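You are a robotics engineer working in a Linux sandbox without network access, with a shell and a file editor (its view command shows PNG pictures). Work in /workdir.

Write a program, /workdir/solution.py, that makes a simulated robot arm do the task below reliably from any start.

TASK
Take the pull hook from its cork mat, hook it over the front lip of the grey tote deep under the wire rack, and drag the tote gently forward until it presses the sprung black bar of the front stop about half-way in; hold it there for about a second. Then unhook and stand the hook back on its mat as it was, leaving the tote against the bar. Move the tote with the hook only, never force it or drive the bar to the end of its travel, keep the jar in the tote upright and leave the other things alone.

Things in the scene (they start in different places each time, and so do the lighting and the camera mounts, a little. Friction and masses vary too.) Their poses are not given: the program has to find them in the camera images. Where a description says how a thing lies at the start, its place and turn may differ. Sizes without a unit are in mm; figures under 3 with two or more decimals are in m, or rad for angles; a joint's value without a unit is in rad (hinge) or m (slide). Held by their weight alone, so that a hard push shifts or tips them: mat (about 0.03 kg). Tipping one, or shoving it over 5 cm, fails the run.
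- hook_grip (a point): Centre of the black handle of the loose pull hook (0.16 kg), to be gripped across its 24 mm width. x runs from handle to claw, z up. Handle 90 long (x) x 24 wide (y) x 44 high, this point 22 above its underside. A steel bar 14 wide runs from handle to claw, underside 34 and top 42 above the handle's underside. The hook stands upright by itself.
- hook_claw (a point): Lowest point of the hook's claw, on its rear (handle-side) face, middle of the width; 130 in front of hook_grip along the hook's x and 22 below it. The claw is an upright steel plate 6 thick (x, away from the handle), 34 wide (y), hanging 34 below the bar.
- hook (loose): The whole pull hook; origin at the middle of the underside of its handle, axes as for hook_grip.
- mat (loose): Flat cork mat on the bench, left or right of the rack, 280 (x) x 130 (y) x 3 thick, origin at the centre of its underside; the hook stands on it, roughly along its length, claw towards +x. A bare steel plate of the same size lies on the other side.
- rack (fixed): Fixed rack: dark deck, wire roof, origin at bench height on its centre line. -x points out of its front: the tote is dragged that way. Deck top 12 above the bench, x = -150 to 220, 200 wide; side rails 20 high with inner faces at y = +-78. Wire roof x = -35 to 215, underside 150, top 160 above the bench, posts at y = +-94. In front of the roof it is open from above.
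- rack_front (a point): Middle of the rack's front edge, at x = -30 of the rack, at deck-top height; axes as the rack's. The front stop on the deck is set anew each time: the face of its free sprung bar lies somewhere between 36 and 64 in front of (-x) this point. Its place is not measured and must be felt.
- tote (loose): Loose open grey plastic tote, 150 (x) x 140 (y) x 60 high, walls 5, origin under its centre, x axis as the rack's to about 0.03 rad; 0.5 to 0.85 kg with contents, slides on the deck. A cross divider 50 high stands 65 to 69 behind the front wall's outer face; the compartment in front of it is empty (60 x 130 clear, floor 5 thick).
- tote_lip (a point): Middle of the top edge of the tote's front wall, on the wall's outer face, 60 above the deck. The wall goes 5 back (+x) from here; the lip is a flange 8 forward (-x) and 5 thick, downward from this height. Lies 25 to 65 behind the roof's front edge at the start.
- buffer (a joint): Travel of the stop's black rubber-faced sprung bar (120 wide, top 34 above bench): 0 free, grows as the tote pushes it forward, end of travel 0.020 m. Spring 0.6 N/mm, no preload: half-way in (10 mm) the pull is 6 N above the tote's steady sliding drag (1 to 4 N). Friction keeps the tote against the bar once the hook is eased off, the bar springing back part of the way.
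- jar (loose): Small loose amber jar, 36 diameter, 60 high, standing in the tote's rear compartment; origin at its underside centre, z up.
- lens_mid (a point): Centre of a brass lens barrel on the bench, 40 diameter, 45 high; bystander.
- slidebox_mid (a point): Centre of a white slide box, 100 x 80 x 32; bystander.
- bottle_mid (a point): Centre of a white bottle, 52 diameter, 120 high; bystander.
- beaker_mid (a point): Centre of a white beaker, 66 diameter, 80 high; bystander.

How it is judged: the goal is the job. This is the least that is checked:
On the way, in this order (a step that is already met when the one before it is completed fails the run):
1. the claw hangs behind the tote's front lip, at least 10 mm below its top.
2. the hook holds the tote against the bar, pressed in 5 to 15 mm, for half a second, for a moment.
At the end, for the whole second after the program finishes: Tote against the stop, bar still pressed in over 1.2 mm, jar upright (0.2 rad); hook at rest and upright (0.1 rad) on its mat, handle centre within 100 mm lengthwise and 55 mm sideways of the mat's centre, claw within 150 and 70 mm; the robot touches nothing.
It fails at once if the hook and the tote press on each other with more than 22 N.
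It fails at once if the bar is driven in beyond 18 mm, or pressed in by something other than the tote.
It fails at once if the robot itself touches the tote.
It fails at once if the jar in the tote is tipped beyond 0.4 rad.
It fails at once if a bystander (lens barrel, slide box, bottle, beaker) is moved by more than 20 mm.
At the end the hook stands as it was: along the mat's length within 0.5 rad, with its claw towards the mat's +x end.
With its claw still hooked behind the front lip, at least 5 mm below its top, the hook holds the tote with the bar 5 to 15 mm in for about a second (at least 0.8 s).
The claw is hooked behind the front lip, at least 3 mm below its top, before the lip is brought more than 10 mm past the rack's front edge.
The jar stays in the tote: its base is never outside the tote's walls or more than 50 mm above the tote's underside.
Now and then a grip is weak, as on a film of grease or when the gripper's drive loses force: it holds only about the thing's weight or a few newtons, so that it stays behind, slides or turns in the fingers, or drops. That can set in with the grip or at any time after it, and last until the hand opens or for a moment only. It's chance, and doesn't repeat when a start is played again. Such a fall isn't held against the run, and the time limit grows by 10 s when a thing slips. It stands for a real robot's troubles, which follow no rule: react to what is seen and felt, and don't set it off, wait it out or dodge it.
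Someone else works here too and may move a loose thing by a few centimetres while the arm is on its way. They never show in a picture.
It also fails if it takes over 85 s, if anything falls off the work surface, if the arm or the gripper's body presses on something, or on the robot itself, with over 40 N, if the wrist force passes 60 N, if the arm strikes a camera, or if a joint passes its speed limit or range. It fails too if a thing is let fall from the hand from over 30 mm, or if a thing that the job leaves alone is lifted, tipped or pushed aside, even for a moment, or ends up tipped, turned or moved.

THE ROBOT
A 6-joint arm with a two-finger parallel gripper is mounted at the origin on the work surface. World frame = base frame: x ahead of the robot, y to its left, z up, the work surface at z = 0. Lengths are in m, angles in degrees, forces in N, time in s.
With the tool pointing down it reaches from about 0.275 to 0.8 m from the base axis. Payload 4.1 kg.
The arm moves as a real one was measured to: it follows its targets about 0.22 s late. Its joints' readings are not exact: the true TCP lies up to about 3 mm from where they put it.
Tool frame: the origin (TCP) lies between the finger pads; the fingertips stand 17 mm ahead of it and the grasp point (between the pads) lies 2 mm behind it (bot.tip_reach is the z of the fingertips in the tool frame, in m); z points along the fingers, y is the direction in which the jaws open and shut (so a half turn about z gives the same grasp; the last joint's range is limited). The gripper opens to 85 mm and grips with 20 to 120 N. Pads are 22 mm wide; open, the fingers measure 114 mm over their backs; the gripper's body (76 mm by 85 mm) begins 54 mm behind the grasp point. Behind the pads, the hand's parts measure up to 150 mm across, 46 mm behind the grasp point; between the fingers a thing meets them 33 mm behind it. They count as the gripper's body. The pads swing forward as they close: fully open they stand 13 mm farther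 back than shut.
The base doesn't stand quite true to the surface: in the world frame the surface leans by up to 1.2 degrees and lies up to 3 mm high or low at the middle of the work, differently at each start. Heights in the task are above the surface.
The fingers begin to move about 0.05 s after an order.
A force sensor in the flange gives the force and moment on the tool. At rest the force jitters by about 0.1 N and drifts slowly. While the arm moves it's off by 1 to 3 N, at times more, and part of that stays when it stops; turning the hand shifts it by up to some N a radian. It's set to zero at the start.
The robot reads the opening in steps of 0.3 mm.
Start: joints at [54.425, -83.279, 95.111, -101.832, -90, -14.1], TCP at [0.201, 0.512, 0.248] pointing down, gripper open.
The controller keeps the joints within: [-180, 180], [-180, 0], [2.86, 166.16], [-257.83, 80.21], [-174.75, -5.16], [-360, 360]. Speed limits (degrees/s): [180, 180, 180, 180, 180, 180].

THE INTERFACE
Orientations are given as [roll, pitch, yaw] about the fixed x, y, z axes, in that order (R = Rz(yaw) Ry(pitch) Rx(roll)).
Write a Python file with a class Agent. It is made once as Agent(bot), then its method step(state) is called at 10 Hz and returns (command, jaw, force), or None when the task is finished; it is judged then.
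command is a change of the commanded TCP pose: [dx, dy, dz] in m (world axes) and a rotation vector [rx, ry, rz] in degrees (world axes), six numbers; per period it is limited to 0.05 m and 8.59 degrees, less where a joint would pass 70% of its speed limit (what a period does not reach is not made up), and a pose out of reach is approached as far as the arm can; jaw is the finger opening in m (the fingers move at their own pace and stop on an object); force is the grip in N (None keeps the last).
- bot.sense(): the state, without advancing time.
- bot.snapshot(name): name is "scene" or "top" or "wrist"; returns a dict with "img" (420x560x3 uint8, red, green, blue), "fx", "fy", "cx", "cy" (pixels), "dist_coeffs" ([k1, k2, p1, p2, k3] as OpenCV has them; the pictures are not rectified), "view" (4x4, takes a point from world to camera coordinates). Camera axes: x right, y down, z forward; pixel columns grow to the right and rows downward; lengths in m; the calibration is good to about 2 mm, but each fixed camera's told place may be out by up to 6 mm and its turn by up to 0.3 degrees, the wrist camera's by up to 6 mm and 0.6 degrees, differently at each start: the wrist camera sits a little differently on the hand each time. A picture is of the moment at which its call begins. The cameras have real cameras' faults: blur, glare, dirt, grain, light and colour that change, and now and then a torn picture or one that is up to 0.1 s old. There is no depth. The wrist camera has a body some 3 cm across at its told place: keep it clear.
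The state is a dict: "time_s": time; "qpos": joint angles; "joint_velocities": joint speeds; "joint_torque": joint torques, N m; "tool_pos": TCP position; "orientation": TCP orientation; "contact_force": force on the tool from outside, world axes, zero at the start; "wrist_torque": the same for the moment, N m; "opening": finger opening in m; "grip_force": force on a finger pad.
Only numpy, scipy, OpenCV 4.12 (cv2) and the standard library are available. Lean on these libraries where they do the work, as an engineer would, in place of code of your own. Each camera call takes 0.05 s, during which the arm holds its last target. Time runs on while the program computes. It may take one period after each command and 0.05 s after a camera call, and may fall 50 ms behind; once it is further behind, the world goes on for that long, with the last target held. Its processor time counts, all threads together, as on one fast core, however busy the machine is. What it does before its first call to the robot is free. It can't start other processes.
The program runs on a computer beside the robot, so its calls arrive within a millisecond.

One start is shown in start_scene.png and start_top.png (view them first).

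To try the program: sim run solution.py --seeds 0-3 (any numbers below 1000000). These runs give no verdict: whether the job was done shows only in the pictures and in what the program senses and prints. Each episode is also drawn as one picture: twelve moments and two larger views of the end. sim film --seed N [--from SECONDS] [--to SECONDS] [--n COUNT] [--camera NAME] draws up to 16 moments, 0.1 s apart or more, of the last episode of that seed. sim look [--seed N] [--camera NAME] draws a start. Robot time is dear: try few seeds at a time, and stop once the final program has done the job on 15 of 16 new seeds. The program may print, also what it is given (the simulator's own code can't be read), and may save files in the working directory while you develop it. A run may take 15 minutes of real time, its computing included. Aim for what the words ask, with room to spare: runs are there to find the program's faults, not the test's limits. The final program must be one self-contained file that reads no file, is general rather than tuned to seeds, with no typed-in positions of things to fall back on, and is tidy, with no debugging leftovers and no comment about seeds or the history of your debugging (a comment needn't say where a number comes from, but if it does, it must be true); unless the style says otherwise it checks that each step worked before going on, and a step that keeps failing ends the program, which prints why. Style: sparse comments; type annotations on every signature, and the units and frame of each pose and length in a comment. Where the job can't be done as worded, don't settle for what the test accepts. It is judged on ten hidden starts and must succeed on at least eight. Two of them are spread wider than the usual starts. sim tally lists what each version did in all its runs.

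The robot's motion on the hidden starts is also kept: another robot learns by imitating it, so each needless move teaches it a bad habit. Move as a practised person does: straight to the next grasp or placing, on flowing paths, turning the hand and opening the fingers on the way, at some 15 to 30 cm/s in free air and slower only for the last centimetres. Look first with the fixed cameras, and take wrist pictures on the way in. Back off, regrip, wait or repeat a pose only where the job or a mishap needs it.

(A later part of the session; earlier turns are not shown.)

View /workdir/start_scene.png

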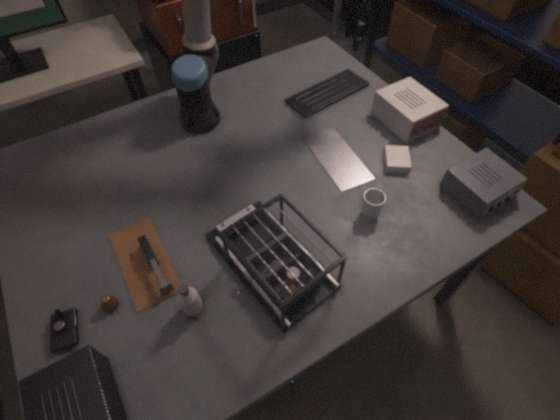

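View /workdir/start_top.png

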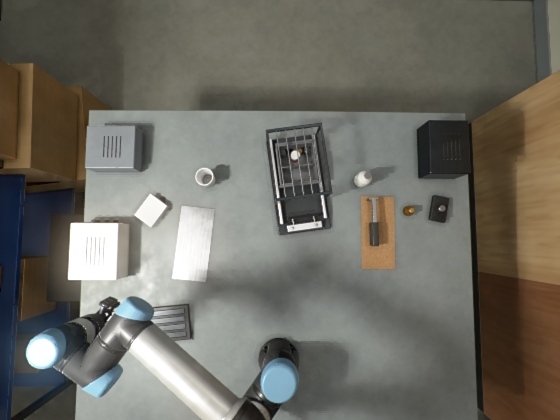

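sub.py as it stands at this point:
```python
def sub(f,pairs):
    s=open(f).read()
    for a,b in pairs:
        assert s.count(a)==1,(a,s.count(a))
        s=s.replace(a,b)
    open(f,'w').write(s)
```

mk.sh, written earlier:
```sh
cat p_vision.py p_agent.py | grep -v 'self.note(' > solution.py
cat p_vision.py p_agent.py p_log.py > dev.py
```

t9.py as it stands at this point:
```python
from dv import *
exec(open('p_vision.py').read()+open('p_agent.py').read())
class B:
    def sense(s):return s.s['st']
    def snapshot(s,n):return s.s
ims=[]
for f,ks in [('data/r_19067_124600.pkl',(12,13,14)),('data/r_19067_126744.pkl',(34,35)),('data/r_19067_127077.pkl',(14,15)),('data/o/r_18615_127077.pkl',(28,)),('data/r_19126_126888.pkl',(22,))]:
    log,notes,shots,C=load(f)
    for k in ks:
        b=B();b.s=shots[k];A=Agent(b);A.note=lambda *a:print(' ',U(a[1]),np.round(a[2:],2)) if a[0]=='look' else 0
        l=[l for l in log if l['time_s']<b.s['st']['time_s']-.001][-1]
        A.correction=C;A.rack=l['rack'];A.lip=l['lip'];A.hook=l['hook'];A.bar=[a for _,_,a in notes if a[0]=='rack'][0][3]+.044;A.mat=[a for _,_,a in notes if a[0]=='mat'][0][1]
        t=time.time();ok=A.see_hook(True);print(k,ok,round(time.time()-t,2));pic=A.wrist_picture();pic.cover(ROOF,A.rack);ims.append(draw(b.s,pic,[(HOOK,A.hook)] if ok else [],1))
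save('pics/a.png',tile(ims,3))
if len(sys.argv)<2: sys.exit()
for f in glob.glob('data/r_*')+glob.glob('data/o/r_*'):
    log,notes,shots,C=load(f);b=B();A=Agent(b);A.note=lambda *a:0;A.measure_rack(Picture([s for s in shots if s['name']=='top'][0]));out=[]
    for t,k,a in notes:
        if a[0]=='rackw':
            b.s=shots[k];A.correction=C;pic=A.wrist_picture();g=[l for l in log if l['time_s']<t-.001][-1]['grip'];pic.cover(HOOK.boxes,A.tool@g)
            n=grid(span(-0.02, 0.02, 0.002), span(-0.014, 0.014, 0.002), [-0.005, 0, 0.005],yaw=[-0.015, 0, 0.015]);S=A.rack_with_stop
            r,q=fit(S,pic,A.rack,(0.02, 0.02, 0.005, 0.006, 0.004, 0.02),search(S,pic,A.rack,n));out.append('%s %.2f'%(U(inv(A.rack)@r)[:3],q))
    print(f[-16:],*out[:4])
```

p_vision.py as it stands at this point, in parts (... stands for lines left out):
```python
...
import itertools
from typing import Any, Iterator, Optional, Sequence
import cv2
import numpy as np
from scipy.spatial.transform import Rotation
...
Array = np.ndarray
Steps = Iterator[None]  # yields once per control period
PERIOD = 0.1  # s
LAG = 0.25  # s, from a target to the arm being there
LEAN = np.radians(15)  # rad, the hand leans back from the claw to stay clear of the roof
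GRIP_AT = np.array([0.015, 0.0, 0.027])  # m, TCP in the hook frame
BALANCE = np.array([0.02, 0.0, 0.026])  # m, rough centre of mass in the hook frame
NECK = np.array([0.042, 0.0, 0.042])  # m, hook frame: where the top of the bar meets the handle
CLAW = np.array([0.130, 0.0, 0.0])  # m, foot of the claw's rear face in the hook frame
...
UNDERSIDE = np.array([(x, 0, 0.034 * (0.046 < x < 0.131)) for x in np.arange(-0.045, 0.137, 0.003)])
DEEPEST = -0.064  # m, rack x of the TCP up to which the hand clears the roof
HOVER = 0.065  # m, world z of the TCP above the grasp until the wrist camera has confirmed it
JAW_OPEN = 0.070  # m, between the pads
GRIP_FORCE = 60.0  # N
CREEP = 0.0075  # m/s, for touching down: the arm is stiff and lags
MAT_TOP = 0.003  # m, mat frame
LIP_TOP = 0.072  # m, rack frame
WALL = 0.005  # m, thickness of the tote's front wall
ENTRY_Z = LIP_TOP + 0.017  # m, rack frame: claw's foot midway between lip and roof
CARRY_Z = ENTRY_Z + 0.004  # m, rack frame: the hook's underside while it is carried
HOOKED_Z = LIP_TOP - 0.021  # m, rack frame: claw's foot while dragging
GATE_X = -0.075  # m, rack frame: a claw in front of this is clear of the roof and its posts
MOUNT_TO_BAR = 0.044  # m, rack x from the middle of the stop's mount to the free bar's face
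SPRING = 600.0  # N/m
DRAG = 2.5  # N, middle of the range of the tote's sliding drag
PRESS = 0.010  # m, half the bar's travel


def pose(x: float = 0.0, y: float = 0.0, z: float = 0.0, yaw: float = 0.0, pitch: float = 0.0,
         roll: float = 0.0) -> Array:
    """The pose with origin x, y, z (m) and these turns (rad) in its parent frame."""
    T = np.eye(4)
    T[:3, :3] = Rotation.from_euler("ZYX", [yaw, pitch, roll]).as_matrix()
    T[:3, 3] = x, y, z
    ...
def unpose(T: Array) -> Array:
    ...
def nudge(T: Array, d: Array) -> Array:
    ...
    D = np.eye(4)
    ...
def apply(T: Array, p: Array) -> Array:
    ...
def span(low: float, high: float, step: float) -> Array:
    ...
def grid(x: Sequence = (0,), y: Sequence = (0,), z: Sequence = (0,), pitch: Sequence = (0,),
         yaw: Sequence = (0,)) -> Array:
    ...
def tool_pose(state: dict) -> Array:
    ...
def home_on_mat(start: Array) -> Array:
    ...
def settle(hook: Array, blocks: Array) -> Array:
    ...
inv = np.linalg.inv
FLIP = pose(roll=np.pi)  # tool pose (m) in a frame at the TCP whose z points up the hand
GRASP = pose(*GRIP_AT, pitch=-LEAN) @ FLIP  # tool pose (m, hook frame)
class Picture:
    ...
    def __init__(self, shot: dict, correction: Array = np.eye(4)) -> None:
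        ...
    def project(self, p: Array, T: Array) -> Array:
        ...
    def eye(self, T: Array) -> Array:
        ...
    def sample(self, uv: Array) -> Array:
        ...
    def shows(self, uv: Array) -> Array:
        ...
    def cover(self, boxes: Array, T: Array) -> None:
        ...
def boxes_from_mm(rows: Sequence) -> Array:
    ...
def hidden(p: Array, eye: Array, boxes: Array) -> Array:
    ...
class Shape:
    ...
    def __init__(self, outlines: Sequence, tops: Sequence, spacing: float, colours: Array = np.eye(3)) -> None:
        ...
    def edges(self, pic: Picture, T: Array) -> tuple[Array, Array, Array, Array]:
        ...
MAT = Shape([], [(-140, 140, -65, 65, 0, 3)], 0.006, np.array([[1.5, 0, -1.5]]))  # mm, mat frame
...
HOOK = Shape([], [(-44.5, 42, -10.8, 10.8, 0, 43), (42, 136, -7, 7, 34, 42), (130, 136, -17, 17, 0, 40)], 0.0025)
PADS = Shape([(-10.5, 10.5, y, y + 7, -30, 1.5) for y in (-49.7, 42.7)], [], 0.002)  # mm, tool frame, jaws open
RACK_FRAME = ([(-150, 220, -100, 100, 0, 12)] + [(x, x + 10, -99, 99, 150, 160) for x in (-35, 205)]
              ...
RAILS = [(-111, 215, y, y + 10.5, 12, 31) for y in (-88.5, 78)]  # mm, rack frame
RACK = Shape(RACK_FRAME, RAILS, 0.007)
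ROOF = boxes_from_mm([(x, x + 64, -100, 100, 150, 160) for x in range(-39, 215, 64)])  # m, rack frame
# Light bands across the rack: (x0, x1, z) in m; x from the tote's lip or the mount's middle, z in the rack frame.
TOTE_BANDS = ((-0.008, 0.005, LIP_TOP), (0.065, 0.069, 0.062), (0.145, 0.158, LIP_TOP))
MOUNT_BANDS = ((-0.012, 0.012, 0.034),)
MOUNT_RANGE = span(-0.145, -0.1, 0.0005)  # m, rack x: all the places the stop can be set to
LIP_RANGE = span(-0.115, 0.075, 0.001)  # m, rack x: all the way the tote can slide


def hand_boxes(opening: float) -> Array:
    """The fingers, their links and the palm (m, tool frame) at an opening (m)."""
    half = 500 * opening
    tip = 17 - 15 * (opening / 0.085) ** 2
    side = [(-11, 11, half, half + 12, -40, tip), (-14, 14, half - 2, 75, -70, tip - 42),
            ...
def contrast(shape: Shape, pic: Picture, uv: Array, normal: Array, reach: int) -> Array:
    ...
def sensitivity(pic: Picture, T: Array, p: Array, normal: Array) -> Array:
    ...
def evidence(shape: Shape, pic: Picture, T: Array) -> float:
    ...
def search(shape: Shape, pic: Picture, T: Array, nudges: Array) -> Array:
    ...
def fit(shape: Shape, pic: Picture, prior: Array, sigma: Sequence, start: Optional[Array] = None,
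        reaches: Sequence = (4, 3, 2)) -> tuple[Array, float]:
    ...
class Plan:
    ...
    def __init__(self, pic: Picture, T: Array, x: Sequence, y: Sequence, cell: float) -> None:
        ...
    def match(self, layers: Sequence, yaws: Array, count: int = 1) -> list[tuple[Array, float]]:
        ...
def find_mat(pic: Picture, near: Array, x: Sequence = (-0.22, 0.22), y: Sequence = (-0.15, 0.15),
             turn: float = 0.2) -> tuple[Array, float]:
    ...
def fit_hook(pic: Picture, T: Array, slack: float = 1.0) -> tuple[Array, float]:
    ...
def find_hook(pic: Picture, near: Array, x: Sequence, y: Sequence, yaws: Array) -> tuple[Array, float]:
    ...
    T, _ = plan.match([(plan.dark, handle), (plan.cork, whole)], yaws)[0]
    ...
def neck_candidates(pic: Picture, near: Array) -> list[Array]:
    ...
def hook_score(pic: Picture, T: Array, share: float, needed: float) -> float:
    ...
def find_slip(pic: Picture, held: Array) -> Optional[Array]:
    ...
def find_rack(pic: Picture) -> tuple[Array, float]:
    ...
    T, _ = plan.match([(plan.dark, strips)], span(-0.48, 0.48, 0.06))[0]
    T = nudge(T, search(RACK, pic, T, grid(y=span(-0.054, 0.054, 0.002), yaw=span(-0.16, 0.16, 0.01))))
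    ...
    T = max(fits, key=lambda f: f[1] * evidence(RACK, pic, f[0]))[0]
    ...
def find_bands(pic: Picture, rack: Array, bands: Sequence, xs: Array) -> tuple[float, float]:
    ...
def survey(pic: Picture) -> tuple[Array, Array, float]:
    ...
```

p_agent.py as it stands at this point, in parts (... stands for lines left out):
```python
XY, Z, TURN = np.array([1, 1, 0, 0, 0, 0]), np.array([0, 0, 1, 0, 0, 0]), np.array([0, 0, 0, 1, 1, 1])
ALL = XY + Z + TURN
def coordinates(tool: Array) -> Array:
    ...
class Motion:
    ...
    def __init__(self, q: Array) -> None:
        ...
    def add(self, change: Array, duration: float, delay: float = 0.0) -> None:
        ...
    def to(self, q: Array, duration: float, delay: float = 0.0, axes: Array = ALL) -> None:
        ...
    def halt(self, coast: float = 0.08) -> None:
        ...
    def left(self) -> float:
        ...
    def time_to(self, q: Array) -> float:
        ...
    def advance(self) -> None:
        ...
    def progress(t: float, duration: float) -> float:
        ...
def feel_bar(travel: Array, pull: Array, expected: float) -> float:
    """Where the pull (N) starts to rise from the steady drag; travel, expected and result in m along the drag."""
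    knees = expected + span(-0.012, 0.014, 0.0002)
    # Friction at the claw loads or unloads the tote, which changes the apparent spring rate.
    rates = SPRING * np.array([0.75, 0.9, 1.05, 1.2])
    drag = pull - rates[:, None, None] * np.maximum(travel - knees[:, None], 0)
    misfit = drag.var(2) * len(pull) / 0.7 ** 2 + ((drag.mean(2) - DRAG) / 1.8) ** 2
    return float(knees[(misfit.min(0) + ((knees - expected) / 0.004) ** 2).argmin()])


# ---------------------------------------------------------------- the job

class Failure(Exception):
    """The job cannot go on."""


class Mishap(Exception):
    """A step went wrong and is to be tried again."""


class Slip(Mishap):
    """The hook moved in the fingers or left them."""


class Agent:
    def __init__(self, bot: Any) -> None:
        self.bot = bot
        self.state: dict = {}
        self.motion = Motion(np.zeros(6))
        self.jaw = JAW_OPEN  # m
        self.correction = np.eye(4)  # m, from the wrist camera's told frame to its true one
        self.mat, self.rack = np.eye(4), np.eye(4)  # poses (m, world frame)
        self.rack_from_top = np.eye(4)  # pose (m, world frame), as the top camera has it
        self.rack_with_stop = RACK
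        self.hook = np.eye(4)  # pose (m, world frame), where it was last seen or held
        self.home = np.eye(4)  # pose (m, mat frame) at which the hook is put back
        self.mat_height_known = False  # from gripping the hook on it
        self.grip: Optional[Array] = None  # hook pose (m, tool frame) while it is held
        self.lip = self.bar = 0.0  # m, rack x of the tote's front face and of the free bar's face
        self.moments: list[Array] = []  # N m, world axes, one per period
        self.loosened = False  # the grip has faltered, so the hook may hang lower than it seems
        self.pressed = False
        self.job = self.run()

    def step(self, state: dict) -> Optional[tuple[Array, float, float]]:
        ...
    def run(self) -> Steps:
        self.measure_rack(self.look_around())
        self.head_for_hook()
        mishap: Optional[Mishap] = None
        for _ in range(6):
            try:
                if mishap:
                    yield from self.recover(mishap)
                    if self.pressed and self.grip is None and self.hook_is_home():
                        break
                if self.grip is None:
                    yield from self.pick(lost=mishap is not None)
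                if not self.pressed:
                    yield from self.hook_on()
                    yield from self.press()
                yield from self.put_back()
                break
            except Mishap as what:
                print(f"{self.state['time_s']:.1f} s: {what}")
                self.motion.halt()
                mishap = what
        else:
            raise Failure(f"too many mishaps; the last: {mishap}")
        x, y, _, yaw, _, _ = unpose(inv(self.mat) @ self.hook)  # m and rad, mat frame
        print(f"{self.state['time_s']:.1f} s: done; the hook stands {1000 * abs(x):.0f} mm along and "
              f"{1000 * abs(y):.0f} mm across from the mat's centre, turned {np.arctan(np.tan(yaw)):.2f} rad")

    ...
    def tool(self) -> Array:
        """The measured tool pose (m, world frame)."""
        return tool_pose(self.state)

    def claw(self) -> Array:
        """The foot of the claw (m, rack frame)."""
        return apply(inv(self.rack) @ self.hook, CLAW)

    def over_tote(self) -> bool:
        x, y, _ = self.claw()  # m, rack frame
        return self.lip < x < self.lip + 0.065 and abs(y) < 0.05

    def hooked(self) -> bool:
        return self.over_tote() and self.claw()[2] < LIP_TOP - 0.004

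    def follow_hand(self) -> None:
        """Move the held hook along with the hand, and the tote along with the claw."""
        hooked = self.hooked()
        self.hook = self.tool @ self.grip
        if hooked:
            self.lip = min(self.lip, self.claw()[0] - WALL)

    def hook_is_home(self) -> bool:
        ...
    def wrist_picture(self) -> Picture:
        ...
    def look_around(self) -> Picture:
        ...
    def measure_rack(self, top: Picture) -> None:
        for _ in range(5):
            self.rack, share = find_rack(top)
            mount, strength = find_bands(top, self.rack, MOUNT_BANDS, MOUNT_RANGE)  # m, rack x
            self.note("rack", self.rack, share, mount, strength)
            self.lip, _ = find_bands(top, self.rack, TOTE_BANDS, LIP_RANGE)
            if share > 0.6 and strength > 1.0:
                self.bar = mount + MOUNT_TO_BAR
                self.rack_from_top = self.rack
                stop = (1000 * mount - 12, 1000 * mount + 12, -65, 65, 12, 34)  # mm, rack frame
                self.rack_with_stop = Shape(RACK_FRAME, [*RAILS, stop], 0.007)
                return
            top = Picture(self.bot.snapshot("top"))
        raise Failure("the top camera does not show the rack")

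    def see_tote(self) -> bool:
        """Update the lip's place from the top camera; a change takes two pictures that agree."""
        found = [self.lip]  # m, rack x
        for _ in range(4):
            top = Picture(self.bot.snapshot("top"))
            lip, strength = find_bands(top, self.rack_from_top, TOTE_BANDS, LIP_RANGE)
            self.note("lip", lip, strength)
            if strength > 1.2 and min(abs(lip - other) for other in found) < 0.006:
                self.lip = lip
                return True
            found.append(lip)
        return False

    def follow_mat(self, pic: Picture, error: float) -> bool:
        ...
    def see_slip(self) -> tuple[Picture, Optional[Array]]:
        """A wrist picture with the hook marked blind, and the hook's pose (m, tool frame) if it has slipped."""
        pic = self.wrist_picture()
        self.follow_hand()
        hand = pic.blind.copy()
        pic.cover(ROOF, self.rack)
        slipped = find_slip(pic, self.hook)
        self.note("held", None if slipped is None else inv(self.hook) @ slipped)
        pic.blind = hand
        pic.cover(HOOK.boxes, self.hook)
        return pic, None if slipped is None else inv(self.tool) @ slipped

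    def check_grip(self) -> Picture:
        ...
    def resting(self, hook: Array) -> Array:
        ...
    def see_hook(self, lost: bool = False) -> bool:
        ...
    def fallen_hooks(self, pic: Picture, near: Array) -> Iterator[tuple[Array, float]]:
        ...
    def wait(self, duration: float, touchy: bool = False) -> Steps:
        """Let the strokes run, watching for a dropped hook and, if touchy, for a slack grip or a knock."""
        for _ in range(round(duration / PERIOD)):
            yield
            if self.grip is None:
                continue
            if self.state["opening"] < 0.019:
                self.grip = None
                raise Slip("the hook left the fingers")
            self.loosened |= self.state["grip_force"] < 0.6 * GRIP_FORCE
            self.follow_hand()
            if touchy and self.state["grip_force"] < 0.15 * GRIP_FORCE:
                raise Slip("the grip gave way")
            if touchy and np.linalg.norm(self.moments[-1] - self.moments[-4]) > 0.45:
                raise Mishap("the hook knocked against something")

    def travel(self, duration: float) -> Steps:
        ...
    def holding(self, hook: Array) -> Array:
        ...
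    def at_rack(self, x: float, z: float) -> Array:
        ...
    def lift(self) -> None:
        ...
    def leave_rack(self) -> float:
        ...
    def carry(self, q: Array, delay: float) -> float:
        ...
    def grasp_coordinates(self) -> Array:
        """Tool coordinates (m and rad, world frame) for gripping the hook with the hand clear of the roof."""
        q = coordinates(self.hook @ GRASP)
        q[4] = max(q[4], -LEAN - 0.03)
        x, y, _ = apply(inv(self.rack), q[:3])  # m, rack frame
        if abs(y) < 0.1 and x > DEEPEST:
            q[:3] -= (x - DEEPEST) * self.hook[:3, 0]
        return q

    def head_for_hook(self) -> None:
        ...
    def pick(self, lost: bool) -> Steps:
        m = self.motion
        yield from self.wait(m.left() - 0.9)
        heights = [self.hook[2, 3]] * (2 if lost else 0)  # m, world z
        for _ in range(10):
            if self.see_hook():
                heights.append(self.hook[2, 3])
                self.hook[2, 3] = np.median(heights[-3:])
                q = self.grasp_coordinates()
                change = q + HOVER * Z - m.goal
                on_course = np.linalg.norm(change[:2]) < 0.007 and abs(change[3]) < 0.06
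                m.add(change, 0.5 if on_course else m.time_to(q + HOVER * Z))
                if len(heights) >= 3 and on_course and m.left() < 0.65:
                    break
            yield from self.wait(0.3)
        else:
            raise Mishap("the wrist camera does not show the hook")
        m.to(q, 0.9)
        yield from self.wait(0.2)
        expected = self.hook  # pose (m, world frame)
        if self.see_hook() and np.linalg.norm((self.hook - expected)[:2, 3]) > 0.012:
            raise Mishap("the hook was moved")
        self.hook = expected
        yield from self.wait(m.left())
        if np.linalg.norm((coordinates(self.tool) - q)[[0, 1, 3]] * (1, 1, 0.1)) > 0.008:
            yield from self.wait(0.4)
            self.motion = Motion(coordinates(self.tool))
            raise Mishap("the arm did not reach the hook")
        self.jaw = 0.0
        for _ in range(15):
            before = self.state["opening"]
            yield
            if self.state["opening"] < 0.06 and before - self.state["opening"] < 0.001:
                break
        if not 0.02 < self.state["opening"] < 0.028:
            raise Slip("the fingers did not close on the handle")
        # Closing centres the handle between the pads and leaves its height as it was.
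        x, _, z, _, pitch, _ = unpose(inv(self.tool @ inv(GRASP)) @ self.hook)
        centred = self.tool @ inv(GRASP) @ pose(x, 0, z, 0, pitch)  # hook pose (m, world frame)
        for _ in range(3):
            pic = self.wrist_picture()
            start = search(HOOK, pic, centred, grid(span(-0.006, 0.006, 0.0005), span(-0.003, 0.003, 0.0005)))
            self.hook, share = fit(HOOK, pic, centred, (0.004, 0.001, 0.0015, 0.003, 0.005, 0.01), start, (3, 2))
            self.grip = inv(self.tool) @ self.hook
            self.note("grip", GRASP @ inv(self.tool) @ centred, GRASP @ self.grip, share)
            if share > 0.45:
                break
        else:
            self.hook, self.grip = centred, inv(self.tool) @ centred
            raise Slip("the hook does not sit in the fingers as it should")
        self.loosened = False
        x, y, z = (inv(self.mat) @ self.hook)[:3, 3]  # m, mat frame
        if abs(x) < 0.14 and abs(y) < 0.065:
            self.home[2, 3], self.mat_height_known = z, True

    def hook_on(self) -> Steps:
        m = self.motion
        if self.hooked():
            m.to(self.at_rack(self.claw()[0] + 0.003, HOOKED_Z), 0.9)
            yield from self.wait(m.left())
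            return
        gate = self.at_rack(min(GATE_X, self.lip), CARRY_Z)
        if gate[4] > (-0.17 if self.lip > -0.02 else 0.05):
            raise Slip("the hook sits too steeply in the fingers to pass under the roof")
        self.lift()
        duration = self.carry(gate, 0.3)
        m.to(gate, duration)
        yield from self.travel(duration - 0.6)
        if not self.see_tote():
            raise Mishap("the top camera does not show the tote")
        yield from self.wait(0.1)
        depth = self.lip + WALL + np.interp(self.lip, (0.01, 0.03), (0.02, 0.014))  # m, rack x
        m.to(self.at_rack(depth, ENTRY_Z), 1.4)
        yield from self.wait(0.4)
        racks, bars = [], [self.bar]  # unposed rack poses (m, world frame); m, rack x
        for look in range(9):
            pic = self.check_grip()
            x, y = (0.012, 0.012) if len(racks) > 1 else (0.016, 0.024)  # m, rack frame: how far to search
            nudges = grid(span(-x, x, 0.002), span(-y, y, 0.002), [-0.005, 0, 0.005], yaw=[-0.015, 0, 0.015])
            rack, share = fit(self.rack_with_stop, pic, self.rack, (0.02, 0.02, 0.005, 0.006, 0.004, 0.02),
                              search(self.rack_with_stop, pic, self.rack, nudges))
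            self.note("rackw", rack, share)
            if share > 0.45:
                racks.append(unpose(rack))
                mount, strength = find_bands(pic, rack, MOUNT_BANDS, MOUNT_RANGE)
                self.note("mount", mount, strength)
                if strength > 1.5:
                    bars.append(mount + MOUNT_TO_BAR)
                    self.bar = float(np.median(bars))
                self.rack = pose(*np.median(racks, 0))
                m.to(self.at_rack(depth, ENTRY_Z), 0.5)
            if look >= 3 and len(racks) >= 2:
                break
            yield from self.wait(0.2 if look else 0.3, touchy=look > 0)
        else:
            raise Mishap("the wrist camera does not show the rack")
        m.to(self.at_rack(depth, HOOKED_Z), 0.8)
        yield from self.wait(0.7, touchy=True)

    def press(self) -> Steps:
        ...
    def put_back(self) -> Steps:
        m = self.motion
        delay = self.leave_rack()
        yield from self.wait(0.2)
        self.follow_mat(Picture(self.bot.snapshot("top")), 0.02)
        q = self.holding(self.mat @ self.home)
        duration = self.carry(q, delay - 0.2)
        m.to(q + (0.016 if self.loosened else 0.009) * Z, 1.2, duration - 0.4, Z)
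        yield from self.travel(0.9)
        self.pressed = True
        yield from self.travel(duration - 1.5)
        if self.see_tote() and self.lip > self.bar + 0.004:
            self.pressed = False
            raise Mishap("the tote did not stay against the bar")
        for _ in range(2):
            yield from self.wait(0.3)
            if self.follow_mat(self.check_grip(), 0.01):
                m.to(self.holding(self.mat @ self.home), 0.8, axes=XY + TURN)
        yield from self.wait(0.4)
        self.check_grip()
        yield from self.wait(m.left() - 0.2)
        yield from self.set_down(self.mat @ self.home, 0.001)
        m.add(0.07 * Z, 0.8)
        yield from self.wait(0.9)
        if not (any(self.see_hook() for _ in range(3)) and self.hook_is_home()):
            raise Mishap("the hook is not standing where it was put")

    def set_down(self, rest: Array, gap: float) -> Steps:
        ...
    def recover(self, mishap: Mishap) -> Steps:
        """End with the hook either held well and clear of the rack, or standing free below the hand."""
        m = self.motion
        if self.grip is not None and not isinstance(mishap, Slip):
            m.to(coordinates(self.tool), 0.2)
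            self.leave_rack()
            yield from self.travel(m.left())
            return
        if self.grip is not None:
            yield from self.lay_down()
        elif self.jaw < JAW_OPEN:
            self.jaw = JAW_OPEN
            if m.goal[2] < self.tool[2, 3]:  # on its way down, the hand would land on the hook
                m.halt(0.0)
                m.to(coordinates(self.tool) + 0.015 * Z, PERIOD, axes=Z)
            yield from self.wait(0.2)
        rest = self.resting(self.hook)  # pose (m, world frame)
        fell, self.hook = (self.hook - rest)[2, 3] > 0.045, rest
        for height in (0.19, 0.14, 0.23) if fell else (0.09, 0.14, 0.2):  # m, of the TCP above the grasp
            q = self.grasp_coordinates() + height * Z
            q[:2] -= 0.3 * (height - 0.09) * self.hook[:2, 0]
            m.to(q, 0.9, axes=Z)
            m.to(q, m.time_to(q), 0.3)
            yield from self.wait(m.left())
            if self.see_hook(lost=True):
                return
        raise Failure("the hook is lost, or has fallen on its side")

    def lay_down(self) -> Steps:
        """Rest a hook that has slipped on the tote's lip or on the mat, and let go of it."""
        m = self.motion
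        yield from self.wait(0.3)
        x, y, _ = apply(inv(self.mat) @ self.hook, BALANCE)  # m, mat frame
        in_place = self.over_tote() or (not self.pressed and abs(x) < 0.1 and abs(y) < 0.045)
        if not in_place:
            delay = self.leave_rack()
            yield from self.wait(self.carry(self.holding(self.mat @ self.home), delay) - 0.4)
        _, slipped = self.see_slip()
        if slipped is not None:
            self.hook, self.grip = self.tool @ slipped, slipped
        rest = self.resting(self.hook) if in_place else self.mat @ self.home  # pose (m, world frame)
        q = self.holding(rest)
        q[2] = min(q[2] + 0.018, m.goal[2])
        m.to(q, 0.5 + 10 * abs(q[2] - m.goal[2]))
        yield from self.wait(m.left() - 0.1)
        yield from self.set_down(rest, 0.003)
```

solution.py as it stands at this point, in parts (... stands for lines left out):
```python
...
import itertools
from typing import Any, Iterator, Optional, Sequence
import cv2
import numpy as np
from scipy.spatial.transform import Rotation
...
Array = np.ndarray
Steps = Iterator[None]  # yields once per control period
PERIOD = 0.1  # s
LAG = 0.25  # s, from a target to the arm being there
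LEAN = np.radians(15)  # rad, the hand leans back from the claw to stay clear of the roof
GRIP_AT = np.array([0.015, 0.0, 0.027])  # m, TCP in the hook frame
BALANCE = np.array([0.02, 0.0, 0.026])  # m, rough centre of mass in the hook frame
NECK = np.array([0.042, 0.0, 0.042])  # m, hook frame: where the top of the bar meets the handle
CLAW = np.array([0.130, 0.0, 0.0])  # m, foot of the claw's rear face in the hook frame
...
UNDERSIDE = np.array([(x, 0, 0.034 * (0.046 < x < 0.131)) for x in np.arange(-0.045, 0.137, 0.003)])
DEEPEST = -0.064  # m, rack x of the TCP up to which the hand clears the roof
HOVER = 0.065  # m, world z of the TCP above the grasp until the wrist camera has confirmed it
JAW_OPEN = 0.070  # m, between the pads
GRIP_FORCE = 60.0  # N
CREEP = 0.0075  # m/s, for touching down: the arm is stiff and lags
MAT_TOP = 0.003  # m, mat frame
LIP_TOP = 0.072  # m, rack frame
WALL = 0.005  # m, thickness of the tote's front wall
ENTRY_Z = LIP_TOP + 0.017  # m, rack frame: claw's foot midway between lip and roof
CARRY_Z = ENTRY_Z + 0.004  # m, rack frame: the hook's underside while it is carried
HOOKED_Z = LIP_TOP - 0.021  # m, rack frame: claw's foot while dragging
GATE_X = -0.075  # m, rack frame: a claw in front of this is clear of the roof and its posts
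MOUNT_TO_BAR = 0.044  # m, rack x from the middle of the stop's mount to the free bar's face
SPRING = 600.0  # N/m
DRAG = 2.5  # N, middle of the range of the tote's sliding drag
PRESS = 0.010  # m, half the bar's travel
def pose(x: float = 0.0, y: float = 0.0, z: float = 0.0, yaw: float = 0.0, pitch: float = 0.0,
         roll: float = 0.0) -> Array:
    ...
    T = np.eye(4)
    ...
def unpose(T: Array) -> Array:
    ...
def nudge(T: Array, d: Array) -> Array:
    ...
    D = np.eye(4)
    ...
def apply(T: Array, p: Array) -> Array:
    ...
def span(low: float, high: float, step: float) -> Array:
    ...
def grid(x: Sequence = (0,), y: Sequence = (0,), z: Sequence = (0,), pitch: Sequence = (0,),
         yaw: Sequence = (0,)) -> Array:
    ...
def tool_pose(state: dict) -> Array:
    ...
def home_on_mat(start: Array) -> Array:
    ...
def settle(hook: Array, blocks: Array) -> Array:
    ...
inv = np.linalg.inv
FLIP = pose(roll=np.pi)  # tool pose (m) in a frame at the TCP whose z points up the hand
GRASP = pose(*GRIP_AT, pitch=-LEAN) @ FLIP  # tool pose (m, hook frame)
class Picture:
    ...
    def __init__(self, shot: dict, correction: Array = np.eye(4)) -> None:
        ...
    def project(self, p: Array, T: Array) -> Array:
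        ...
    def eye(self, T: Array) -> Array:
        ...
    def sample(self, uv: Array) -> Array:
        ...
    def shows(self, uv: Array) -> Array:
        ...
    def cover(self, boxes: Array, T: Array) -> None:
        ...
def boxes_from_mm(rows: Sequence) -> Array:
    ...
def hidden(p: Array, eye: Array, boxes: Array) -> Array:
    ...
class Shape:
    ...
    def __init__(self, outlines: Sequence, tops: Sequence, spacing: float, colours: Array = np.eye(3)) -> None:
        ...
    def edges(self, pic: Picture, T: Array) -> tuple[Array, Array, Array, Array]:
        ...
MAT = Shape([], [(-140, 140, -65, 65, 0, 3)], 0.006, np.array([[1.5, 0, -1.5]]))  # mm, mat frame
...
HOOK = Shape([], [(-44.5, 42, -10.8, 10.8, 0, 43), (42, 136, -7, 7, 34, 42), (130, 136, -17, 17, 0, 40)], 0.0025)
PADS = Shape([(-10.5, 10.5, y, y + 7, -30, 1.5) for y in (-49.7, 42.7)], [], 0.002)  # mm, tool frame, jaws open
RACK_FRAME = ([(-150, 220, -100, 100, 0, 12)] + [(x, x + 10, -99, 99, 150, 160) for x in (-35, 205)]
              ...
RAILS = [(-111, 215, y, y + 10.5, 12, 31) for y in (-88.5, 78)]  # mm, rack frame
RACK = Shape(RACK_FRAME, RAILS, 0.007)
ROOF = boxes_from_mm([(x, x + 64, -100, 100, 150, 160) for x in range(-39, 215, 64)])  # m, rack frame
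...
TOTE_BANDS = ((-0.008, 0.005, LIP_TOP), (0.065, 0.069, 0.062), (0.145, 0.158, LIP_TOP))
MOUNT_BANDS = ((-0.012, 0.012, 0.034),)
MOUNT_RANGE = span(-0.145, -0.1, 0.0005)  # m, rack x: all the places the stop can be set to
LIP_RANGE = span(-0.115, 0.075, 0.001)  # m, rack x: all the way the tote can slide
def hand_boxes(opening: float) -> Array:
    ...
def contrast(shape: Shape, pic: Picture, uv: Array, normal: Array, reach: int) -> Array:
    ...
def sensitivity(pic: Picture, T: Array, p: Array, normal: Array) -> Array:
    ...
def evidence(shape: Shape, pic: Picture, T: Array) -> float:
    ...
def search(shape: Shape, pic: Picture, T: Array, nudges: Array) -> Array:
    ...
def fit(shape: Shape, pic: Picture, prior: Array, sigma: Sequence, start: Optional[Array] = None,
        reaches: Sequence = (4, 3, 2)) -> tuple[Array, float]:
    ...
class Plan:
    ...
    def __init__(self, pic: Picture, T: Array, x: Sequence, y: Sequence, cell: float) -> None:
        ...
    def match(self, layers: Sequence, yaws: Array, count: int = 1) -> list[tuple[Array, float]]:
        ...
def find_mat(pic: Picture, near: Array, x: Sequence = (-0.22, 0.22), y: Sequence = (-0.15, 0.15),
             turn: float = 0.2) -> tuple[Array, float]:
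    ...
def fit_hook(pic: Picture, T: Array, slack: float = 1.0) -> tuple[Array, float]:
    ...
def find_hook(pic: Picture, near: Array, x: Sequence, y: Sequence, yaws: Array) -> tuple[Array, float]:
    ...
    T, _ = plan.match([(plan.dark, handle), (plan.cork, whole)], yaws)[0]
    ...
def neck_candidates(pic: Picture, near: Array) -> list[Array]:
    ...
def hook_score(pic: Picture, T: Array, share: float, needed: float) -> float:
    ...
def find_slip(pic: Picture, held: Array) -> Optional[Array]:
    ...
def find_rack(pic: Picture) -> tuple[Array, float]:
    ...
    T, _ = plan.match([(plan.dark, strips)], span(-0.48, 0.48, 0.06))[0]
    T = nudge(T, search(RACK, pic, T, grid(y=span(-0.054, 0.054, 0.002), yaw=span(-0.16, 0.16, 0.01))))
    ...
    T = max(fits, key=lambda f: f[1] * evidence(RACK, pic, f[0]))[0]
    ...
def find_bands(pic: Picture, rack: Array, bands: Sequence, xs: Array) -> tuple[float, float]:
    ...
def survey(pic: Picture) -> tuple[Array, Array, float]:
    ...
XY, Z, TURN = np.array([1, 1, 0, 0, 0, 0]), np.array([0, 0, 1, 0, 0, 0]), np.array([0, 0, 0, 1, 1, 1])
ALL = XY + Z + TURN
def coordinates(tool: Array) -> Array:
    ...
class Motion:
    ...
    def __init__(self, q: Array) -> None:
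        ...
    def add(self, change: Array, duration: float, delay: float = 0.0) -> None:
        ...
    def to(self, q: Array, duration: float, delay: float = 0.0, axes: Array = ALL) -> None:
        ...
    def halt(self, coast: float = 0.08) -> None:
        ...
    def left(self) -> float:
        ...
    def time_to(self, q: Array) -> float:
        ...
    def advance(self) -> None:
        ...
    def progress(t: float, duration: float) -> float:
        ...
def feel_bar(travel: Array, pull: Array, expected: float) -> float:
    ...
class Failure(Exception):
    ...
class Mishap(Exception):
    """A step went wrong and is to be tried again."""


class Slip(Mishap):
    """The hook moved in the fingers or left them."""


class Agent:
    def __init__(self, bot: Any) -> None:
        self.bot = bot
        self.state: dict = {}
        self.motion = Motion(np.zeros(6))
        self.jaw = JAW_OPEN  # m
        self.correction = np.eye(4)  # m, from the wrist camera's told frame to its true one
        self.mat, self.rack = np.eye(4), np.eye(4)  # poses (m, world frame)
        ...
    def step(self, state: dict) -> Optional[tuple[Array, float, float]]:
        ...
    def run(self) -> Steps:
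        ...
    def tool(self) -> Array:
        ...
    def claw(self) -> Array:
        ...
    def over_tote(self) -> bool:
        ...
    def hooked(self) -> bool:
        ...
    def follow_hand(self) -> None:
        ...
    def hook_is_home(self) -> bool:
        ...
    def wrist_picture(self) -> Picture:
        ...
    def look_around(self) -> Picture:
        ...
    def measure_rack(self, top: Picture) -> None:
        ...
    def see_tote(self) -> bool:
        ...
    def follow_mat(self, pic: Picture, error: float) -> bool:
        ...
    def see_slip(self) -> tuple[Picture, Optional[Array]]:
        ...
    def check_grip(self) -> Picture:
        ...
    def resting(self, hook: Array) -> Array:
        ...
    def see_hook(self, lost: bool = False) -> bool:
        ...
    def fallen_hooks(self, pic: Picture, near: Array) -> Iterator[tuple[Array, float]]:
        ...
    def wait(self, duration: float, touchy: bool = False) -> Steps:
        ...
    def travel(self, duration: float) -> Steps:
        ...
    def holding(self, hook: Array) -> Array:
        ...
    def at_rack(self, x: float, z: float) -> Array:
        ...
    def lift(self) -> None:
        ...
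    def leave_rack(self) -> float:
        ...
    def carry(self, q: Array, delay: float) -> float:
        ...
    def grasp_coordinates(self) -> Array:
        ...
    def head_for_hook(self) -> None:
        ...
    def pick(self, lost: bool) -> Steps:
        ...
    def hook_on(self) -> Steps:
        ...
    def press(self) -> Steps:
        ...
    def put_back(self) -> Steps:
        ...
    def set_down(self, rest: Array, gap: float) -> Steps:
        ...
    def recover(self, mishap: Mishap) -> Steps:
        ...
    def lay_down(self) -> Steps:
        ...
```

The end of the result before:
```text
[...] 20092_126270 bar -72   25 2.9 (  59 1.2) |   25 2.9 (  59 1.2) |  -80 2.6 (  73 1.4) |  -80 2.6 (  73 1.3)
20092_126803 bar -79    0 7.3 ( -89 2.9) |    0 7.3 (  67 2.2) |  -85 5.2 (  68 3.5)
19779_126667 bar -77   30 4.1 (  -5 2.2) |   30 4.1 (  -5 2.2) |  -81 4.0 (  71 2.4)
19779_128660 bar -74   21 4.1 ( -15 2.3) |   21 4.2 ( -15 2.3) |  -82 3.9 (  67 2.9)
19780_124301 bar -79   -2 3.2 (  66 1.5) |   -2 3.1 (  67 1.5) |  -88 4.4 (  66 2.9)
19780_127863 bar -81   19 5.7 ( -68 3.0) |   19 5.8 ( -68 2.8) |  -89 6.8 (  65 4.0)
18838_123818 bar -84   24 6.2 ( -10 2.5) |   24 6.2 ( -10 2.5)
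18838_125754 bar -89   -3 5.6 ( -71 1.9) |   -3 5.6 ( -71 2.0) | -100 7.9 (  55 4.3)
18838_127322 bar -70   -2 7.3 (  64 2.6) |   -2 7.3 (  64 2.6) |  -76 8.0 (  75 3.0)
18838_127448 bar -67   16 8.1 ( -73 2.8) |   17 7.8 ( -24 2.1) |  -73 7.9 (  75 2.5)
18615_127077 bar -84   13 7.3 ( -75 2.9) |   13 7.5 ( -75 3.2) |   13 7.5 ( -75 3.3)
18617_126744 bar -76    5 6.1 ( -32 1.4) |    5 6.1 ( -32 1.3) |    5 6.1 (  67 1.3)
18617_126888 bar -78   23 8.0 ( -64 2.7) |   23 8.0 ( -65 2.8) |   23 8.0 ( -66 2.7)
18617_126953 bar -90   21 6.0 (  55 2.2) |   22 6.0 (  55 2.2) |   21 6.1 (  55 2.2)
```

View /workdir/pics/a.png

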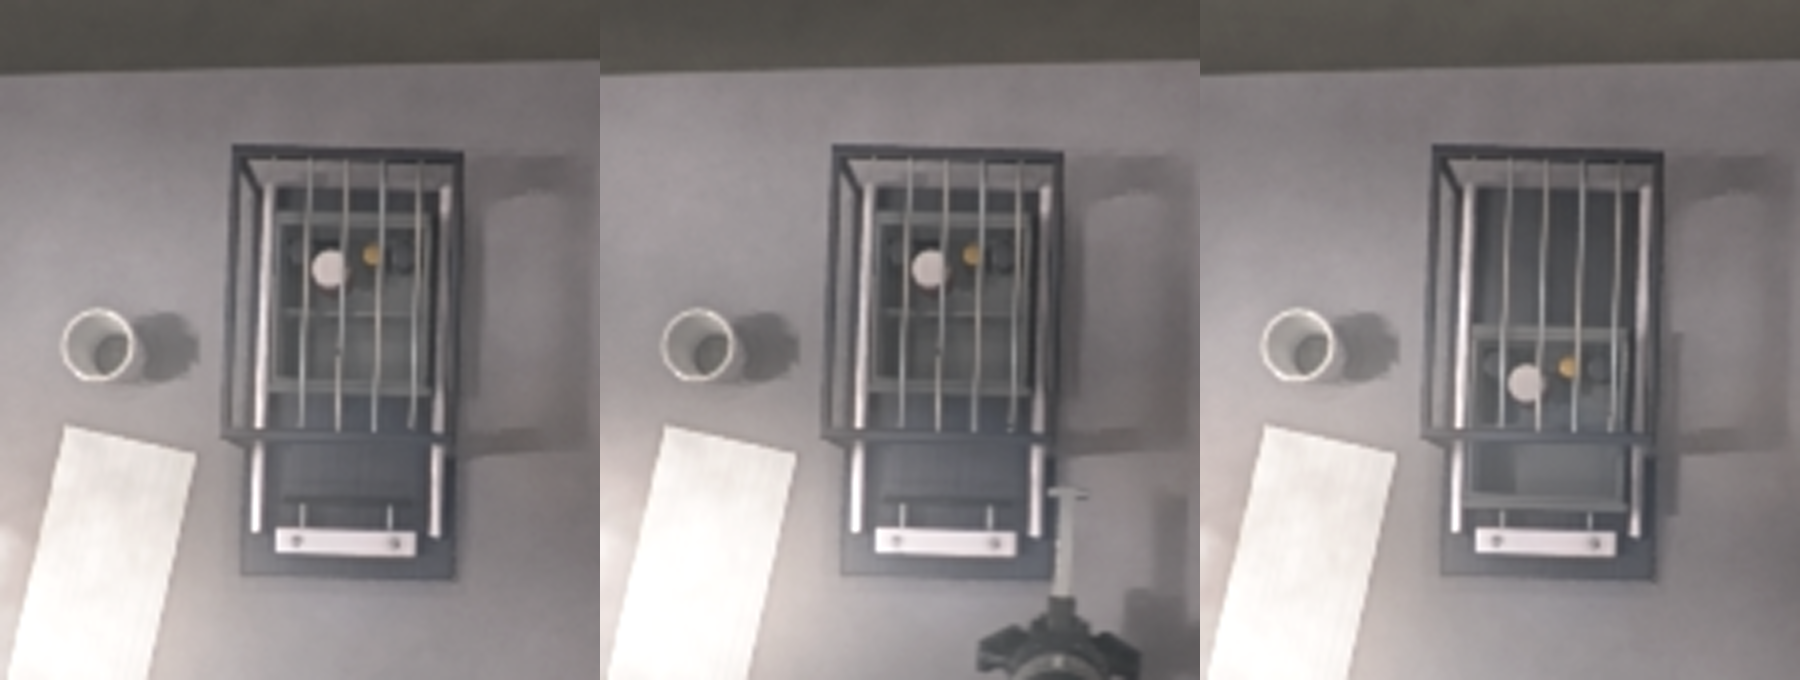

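```bash
cd /workdir && export OPENBLAS_NUM_THREADS=1 && python3 - <<'E'
from sub import sub
sub('p_vision.py',[
("LIP_RANGE = span(-0.115, 0.075, 0.001)  # m, rack x: all the way the tote can slide\n","REARMOST = 0.075  # m, rack x of the lip with the tote at the back of the deck\n"),
("PRESS = 0.010  # m, half the bar's travel\n","PRESS = 0.010  # m, half the bar's travel\nATTEMPTS = 10\n"),
])
sub('p_agent.py',[
("        for _ in range(6):\n","        for _ in range(ATTEMPTS):\n"),
('''            self.lip, _ = find_bands(top, self.rack, TOTE_BANDS, LIP_RANGE)
            if share > 0.6 and strength > 1.0:
                self.bar = mount + MOUNT_TO_BAR
''','''            if share > 0.6 and strength > 1.0:
                self.bar = mount + MOUNT_TO_BAR
                self.lip, _ = find_bands(top, self.rack, TOTE_BANDS, span(self.bar, REARMOST, 0.001))
'''),
('''        found = [self.lip]  # m, rack x
''','''        found = [self.lip]  # m, rack x
        places = span(self.bar - 2 * PRESS, min(self.lip + 0.13, REARMOST), 0.001)  # m, rack x
'''),
("TOTE_BANDS, LIP_RANGE)\n            self.note(\"lip\"","TOTE_BANDS, places)\n            self.note(\"lip\""),
('''    def follow_hand(self)''','''    def depth(self) -> float:
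        """Where the claw is lowered behind the lip (m, rack x)."""
        return self.lip + WALL + float(np.interp(self.lip, (0.01, 0.03), (0.02, 0.014)))

    def follow_hand(self)'''),
('''        depth = self.lip + WALL + np.interp(self.lip, (0.01, 0.03), (0.02, 0.014))  # m, rack x
''','''        depth = self.depth()  # m, rack x
        if apply(inv(self.rack), self.at_rack(depth, ENTRY_Z)[:3])[0] > DEEPEST + 0.005:
            raise Slip("the tote lies too deep for this hold on the handle")
'''),
('''        q = coordinates(self.hook @ GRASP)
''','''        setback = np.clip(self.depth() - (CLAW - GRIP_AT)[0] - DEEPEST, 0, 0.04)  # m, along the hook's -x
        q = coordinates(self.hook @ pose(-setback) @ GRASP)
'''),
('''    """The hook moved in the fingers or left them."""''','''    """The hook is not held as it must be, and is to be gripped anew."""'''),
("        self.loosened = False  # the grip has faltered, so the hook may hang lower than it seems\n","        self.firm = False  # the pads have pressed with full force ever since they closed\n"),
('''            self.loosened |= self.state["grip_force"] < 0.6 * GRIP_FORCE
            self.follow_hand()
            if touchy and self.state["grip_force"] < 0.15 * GRIP_FORCE:
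                raise Slip("the grip gave way")
''','''            self.follow_hand()
            if self.firm and self.state["grip_force"] < 0.7 * GRIP_FORCE:
                self.firm = False
                raise Slip("the grip weakened")
'''),
("watching for a dropped hook and, if touchy, for a slack grip or a knock.","watching for a failing grip and, if touchy, for a knock."),
("        self.loosened = False\n","        self.firm = True\n"),
("q + (0.016 if self.loosened else 0.009) * Z","q + 0.009 * Z"),
('''            raise Mishap("the arm did not reach the hook")
        self.jaw = 0.0
''','''            raise Mishap("the arm did not reach the hook")
        yield from self.close_on_hook()

    def close_on_hook(self) -> Steps:
        self.jaw = 0.0
'''),
('''            if self.state["opening"] < 0.06 and before - self.state["opening"] < 0.001:''',
 '''            if self.state["opening"] < 0.028 and abs(before - self.state["opening"]) < 0.001:'''),
('''        if self.grip is not None:
            yield from self.lay_down()
''','''        if self.grip is not None:
            x, y, z = (inv(self.mat @ self.home) @ self.hook)[:3, 3]  # m, frame of the home pose
            before = self.hook  # pose (m, world frame)
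            yield from self.lay_down()
            if not self.pressed and z < 0.004 and np.linalg.norm((self.hook - before)[:3, 3]) < 0.005:
                yield from self.close_on_hook()
                return
'''),
("            x, y, z = (inv(self.mat @ self.home) @ self.hook)[:3, 3]  # m, frame of the home pose\n            before = self.hook  # pose (m, world frame)\n",
 "            stood = self.hook  # pose (m, world frame)\n            on_mat = not self.pressed and self.over_mat() and self.height_above_home() < 0.004\n"),
("            if not self.pressed and z < 0.004 and np.linalg.norm((self.hook - before)[:3, 3]) < 0.005:\n","            if on_mat and np.linalg.norm((self.hook - stood)[:3, 3]) < 0.005:\n"),
("self.over_mat() and self.height_above_home() < 0.004","self.over_mat() and (stood - self.mat @ self.home)[2, 3] < 0.004"),
('''        x, y, _ = apply(inv(self.mat) @ self.hook, BALANCE)  # m, mat frame
        in_place = self.over_tote() or (not self.pressed and abs(x) < 0.1 and abs(y) < 0.045)
''','''        in_place = self.over_tote() or (self.hook_is_home() if self.pressed else self.over_mat())
'''),
('''    def over_tote(self)''','''    def over_mat(self) -> bool:
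        x, y, _ = apply(inv(self.mat) @ self.hook, BALANCE)  # m, mat frame
        return abs(x) < 0.1 and abs(y) < 0.045

    def over_tote(self)'''),
('''        x, y, z = (inv(self.mat) @ self.hook)[:3, 3]  # m, mat frame
        if abs(x) < 0.14 and abs(y) < 0.065:
            self.home[2, 3], self.mat_height_known = z, True
''','''        if self.over_mat():
            self.home[2, 3], self.mat_height_known = (inv(self.mat) @ self.hook)[2, 3], True
'''),
])
E
sed -n '/def close_on_hook/,/def hook_on/p;/def put_back/,$p' p_agent.py
```

```text
    def close_on_hook(self) -> Steps:
        self.jaw = 0.0
        for _ in range(15):
            before = self.state["opening"]
            yield
            if self.state["opening"] < 0.028 and abs(before - self.state["opening"]) < 0.001:
                break
        if not 0.02 < self.state["opening"] < 0.028:
            raise Slip("the fingers did not close on the handle")
        # Closing centres the handle between the pads and leaves its height as it was.
        x, _, z, _, pitch, _ = unpose(inv(self.tool @ inv(GRASP)) @ self.hook)
        centred = self.tool @ inv(GRASP) @ pose(x, 0, z, 0, pitch)  # hook pose (m, world frame)
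        for _ in range(3):
            pic = self.wrist_picture()
            start = search(HOOK, pic, centred, grid(span(-0.006, 0.006, 0.0005), span(-0.003, 0.003, 0.0005)))
            self.hook, share = fit(HOOK, pic, centred, (0.004, 0.001, 0.0015, 0.003, 0.005, 0.01), start, (3, 2))
            self.grip = inv(self.tool) @ self.hook
            self.note("grip", GRASP @ inv(self.tool) @ centred, GRASP @ self.grip, share)
            if share > 0.45:
                break
        else:
            self.hook, self.grip = centred, inv(self.tool) @ centred
            raise Slip("the hook does not sit in the fingers as it should")
        self.firm = True
        if self.over_mat():
            self.home[2, 3], self.mat_height_known = (inv(self.mat) @ self.hook)[2, 3], True

    def hook_on(self) -> Steps:
    def put_back(self) -> Steps:
        m = self.motion
        delay = self.leave_rack()
        yield from self.wait(0.2)
        self.follow_mat(Picture(self.bot.snapshot("top")), 0.02)
        q = self.holding(self.mat @ self.home)
        duration = self.carry(q, delay - 0.2)
        m.to(q + 0.009 * Z, 1.2, duration - 0.4, Z)
        yield from self.travel(0.9)
        self.pressed = True
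        yield from self.travel(duration - 1.5)
        if self.see_tote() and self.lip > self.bar + 0.004:
            self.pressed = False
            raise Mishap("the tote did not stay against the bar")
        for _ in range(2):
            yield from self.wait(0.3)
            if self.follow_mat(self.check_grip(), 0.01):
                m.to(self.holding(self.mat @ self.home), 0.8, axes=XY + TURN)
        yield from self.wait(0.4)
        self.check_grip()
        yield from self.wait(m.left() - 0.2)
        yield from self.set_down(self.mat @ self.home, 0.001)
        m.add(0.07 * Z, 0.8)
        yield from self.wait(0.9)
        if not (any(self.see_hook() for _ in range(3)) and self.hook_is_home()):
            raise Mishap("the hook is not standing where it was put")

    def set_down(self, rest: Array, gap: float) -> Steps:
        """Creep down to gap (m) above the hook pose rest (m, world frame), or until it touches, and let go."""
        m = self.motion
        start = self.state["contact_force"][2]
        drop = max(m.goal[2] - self.holding(rest)[2] - gap, 0.0)  # m, world z
        count = int(drop / (CREEP * PERIOD)) + 1
        for k in range(count + round(LAG / PERIOD)):
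            if k < count:
                m.add(-drop / count * Z, PERIOD)
            yield from self.wait(PERIOD)
            if self.state["contact_force"][2] - start > 5:
                m.halt(0.0)
                m.to(coordinates(self.tool) + 0.001 * Z, PERIOD, axes=Z)
                break
        self.hook, self.grip, self.jaw = rest, None, JAW_OPEN
        yield from self.wait(0.2)

    def recover(self, mishap: Mishap) -> Steps:
        """End with the hook either held well and clear of the rack, or standing free below the hand."""
        m = self.motion
        if self.grip is not None and not isinstance(mishap, Slip):
            m.to(coordinates(self.tool), 0.2)
            self.leave_rack()
            yield from self.travel(m.left())
            return
        if self.grip is not None:
            stood = self.hook  # pose (m, world frame)
            on_mat = not self.pressed and self.over_mat() and (stood - self.mat @ self.home)[2, 3] < 0.004
            yield from self.lay_down()
            if on_mat and np.linalg.norm((self.hook - stood)[:3, 3]) < 0.005:
                yield from self.close_on_hook()
                return
        elif self.jaw < JAW_OPEN:
            self.jaw = JAW_OPEN
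            if m.goal[2] < self.tool[2, 3]:  # on its way down, the hand would land on the hook
                m.halt(0.0)
                m.to(coordinates(self.tool) + 0.015 * Z, PERIOD, axes=Z)
            yield from self.wait(0.2)
        rest = self.resting(self.hook)  # pose (m, world frame)
        fell, self.hook = (self.hook - rest)[2, 3] > 0.045, rest
        for height in (0.19, 0.14, 0.23) if fell else (0.09, 0.14, 0.2):  # m, of the TCP above the grasp
            q = self.grasp_coordinates() + height * Z
            q[:2] -= 0.3 * (height - 0.09) * self.hook[:2, 0]
            m.to(q, 0.9, axes=Z)
            m.to(q, m.time_to(q), 0.3)
            yield from self.wait(m.left())
            if self.see_hook(lost=True):
                return
        raise Failure("the hook is lost, or has fallen on its side")

    def lay_down(self) -> Steps:
        """Rest a hook that has slipped on the tote's lip or on the mat, and let go of it."""
        m = self.motion
        yield from self.wait(0.3)
        in_place = self.over_tote() or (self.hook_is_home() if self.pressed else self.over_mat())
        if not in_place:
            delay = self.leave_rack()
            yield from self.wait(self.carry(self.holding(self.mat @ self.home), delay) - 0.4)
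        _, slipped = self.see_slip()
        if slipped is not None:
            self.hook, self.grip = self.tool @ slipped, slipped
        rest = self.resting(self.hook) if in_place else self.mat @ self.home  # pose (m, world frame)
        q = self.holding(rest)
        q[2] = min(q[2] + 0.018, m.goal[2])
        m.to(q, 0.5 + 10 * abs(q[2] - m.goal[2]))
        yield from self.wait(m.left() - 0.1)
        yield from self.set_down(rest, 0.003)
```

```bash
cd /workdir && export OPENBLAS_NUM_THREADS=1 && python3 - <<'E'
from sub import sub
sub('p_agent.py',[
("        self.firm = False  # the pads have pressed with full force ever since they closed\n","        self.loosened = False  # the grip has faltered, so the hook may hang lower than it seems\n"),
('''            if self.firm and self.state["grip_force"] < 0.7 * GRIP_FORCE:
                self.firm = False
                raise Slip("the grip weakened")
''','''            if self.state["grip_force"] < 0.7 * GRIP_FORCE and not self.loosened:
                self.loosened = True
                if self.over_mat() and not self.pressed:
                    raise WeakGrip("the grip weakened at lift-off")
            if touchy and self.state["grip_force"] < 0.15 * GRIP_FORCE:
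                raise Slip("the grip gave way")
'''),
("        self.firm = True\n","        self.loosened = False\n"),
('''        m.to(q + 0.009 * Z, 1.2, duration - 0.4, Z)
''',''),
('''            raise Mishap("the tote did not stay against the bar")
''','''            raise Mishap("the tote did not stay against the bar")
        m.to(q + (0.016 if self.loosened else 0.009) * Z, 1.2, 0.2, Z)
'''),
('''        if self.grip is not None:
            stood = self.hook  # pose (m, world frame)
            on_mat = not self.pressed and self.over_mat() and (stood - self.mat @ self.home)[2, 3] < 0.004
            yield from self.lay_down()
            if on_mat and np.linalg.norm((self.hook - stood)[:3, 3]) < 0.005:
                yield from self.close_on_hook()
                return
''','''        if isinstance(mishap, WeakGrip) and m.goal[2] < self.holding(self.mat @ self.home)[2] + 0.004:
            self.grip, self.jaw = None, JAW_OPEN  # the hook still stands between the fingers
            yield from self.wait(0.4)
            yield from self.close_on_hook()
            return
        if self.grip is not None:
            yield from self.lay_down()
'''),
('''        m = self.motion
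        yield from self.wait(0.3)
        in_place''','''        m = self.motion
        self.loosened = True
        yield from self.wait(0.3)
        in_place'''),
('''class Agent:
''','''class WeakGrip(Slip):
    """The pads lost their force while the hook was over its mat."""


class Agent:
'''),
])
E
sh mk.sh; awk 'length>120{print FILENAME": "FNR" "length}' solution.py; mv data/r_* data/o/; sim run dev.py --seeds 40-43
```

```text
seed 40: ran (23.04 s, 0.24 s of it while the program computed)
  peaks (forces smoothed over 0.04 s; joint_speed as a share of its limit): {'wrist_N': 14.55, 'joint_speed': 0.42}
  printed:
    /workdir/data/r_20258_126753.pkl
    14.5 s: held the tote 9 mm past the felt touch of the bar, pulling 8.4 N
    21.7 s: done; the hook stands 43 mm along and 14 mm across from the mat's centre, turned -0.11 rad
    END pressed-in mm 5.0 hook on mat [-43.  14.  -6.]
seed 41: ran (20.98 s, 0.23 s of it while the program computed)
  peaks (forces smoothed over 0.04 s; joint_speed as a share of its limit): {'wrist_N': 8.83, 'joint_speed': 0.35}
  printed:
    /workdir/data/r_20258_124950.pkl
    12.4 s: held the tote 10 mm past the felt touch of the bar, pulling 6.6 N
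    19.6 s: done; the hook stands 38 mm along and 14 mm across from the mat's centre, turned -0.12 rad
    END pressed-in mm 7.0 hook on mat [-38.  14.  -7.]
seed 42: ran (20.98 s, 0.23 s of it while the program computed)
  peaks (forces smoothed over 0.04 s; joint_speed as a share of its limit): {'wrist_N': 15.11, 'joint_speed': 0.27}
  printed:
    /workdir/data/r_20258_126326.pkl
    12.7 s: held the tote 10 mm past the felt touch of the bar, pulling 8.0 N
    19.6 s: done; the hook stands 48 mm along and 4 mm across from the mat's centre, turned -0.08 rad
    END pressed-in mm 7.0 hook on mat [-48.  -4.  -5.]
seed 43: ran (22.88 s, 0.23 s of it while the program computed)
  peaks (forces smoothed over 0.04 s; joint_speed as a share of its limit): {'wrist_N': 12.42, 'joint_speed': 0.34}
  printed:
    /workdir/data/r_20257_125348.pkl
    14.2 s: held the tote 10 mm past the felt touch of the bar, pulling 6.7 N
    21.5 s: done; the hook stands 52 mm along and 17 mm across from the mat's centre, turned -0.10 rad
    END pressed-in mm 5.0 hook on mat [-52. -17.  -6.]
seed 40 drawn, picture: /workdir/pics/film_51_40.png
seed 41 drawn, picture: /workdir/pics/film_51_41.png
seed 42 drawn, picture: /workdir/pics/film_51_42.png
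seed 43 drawn, picture: /workdir/pics/film_51_43.png
4 run
```

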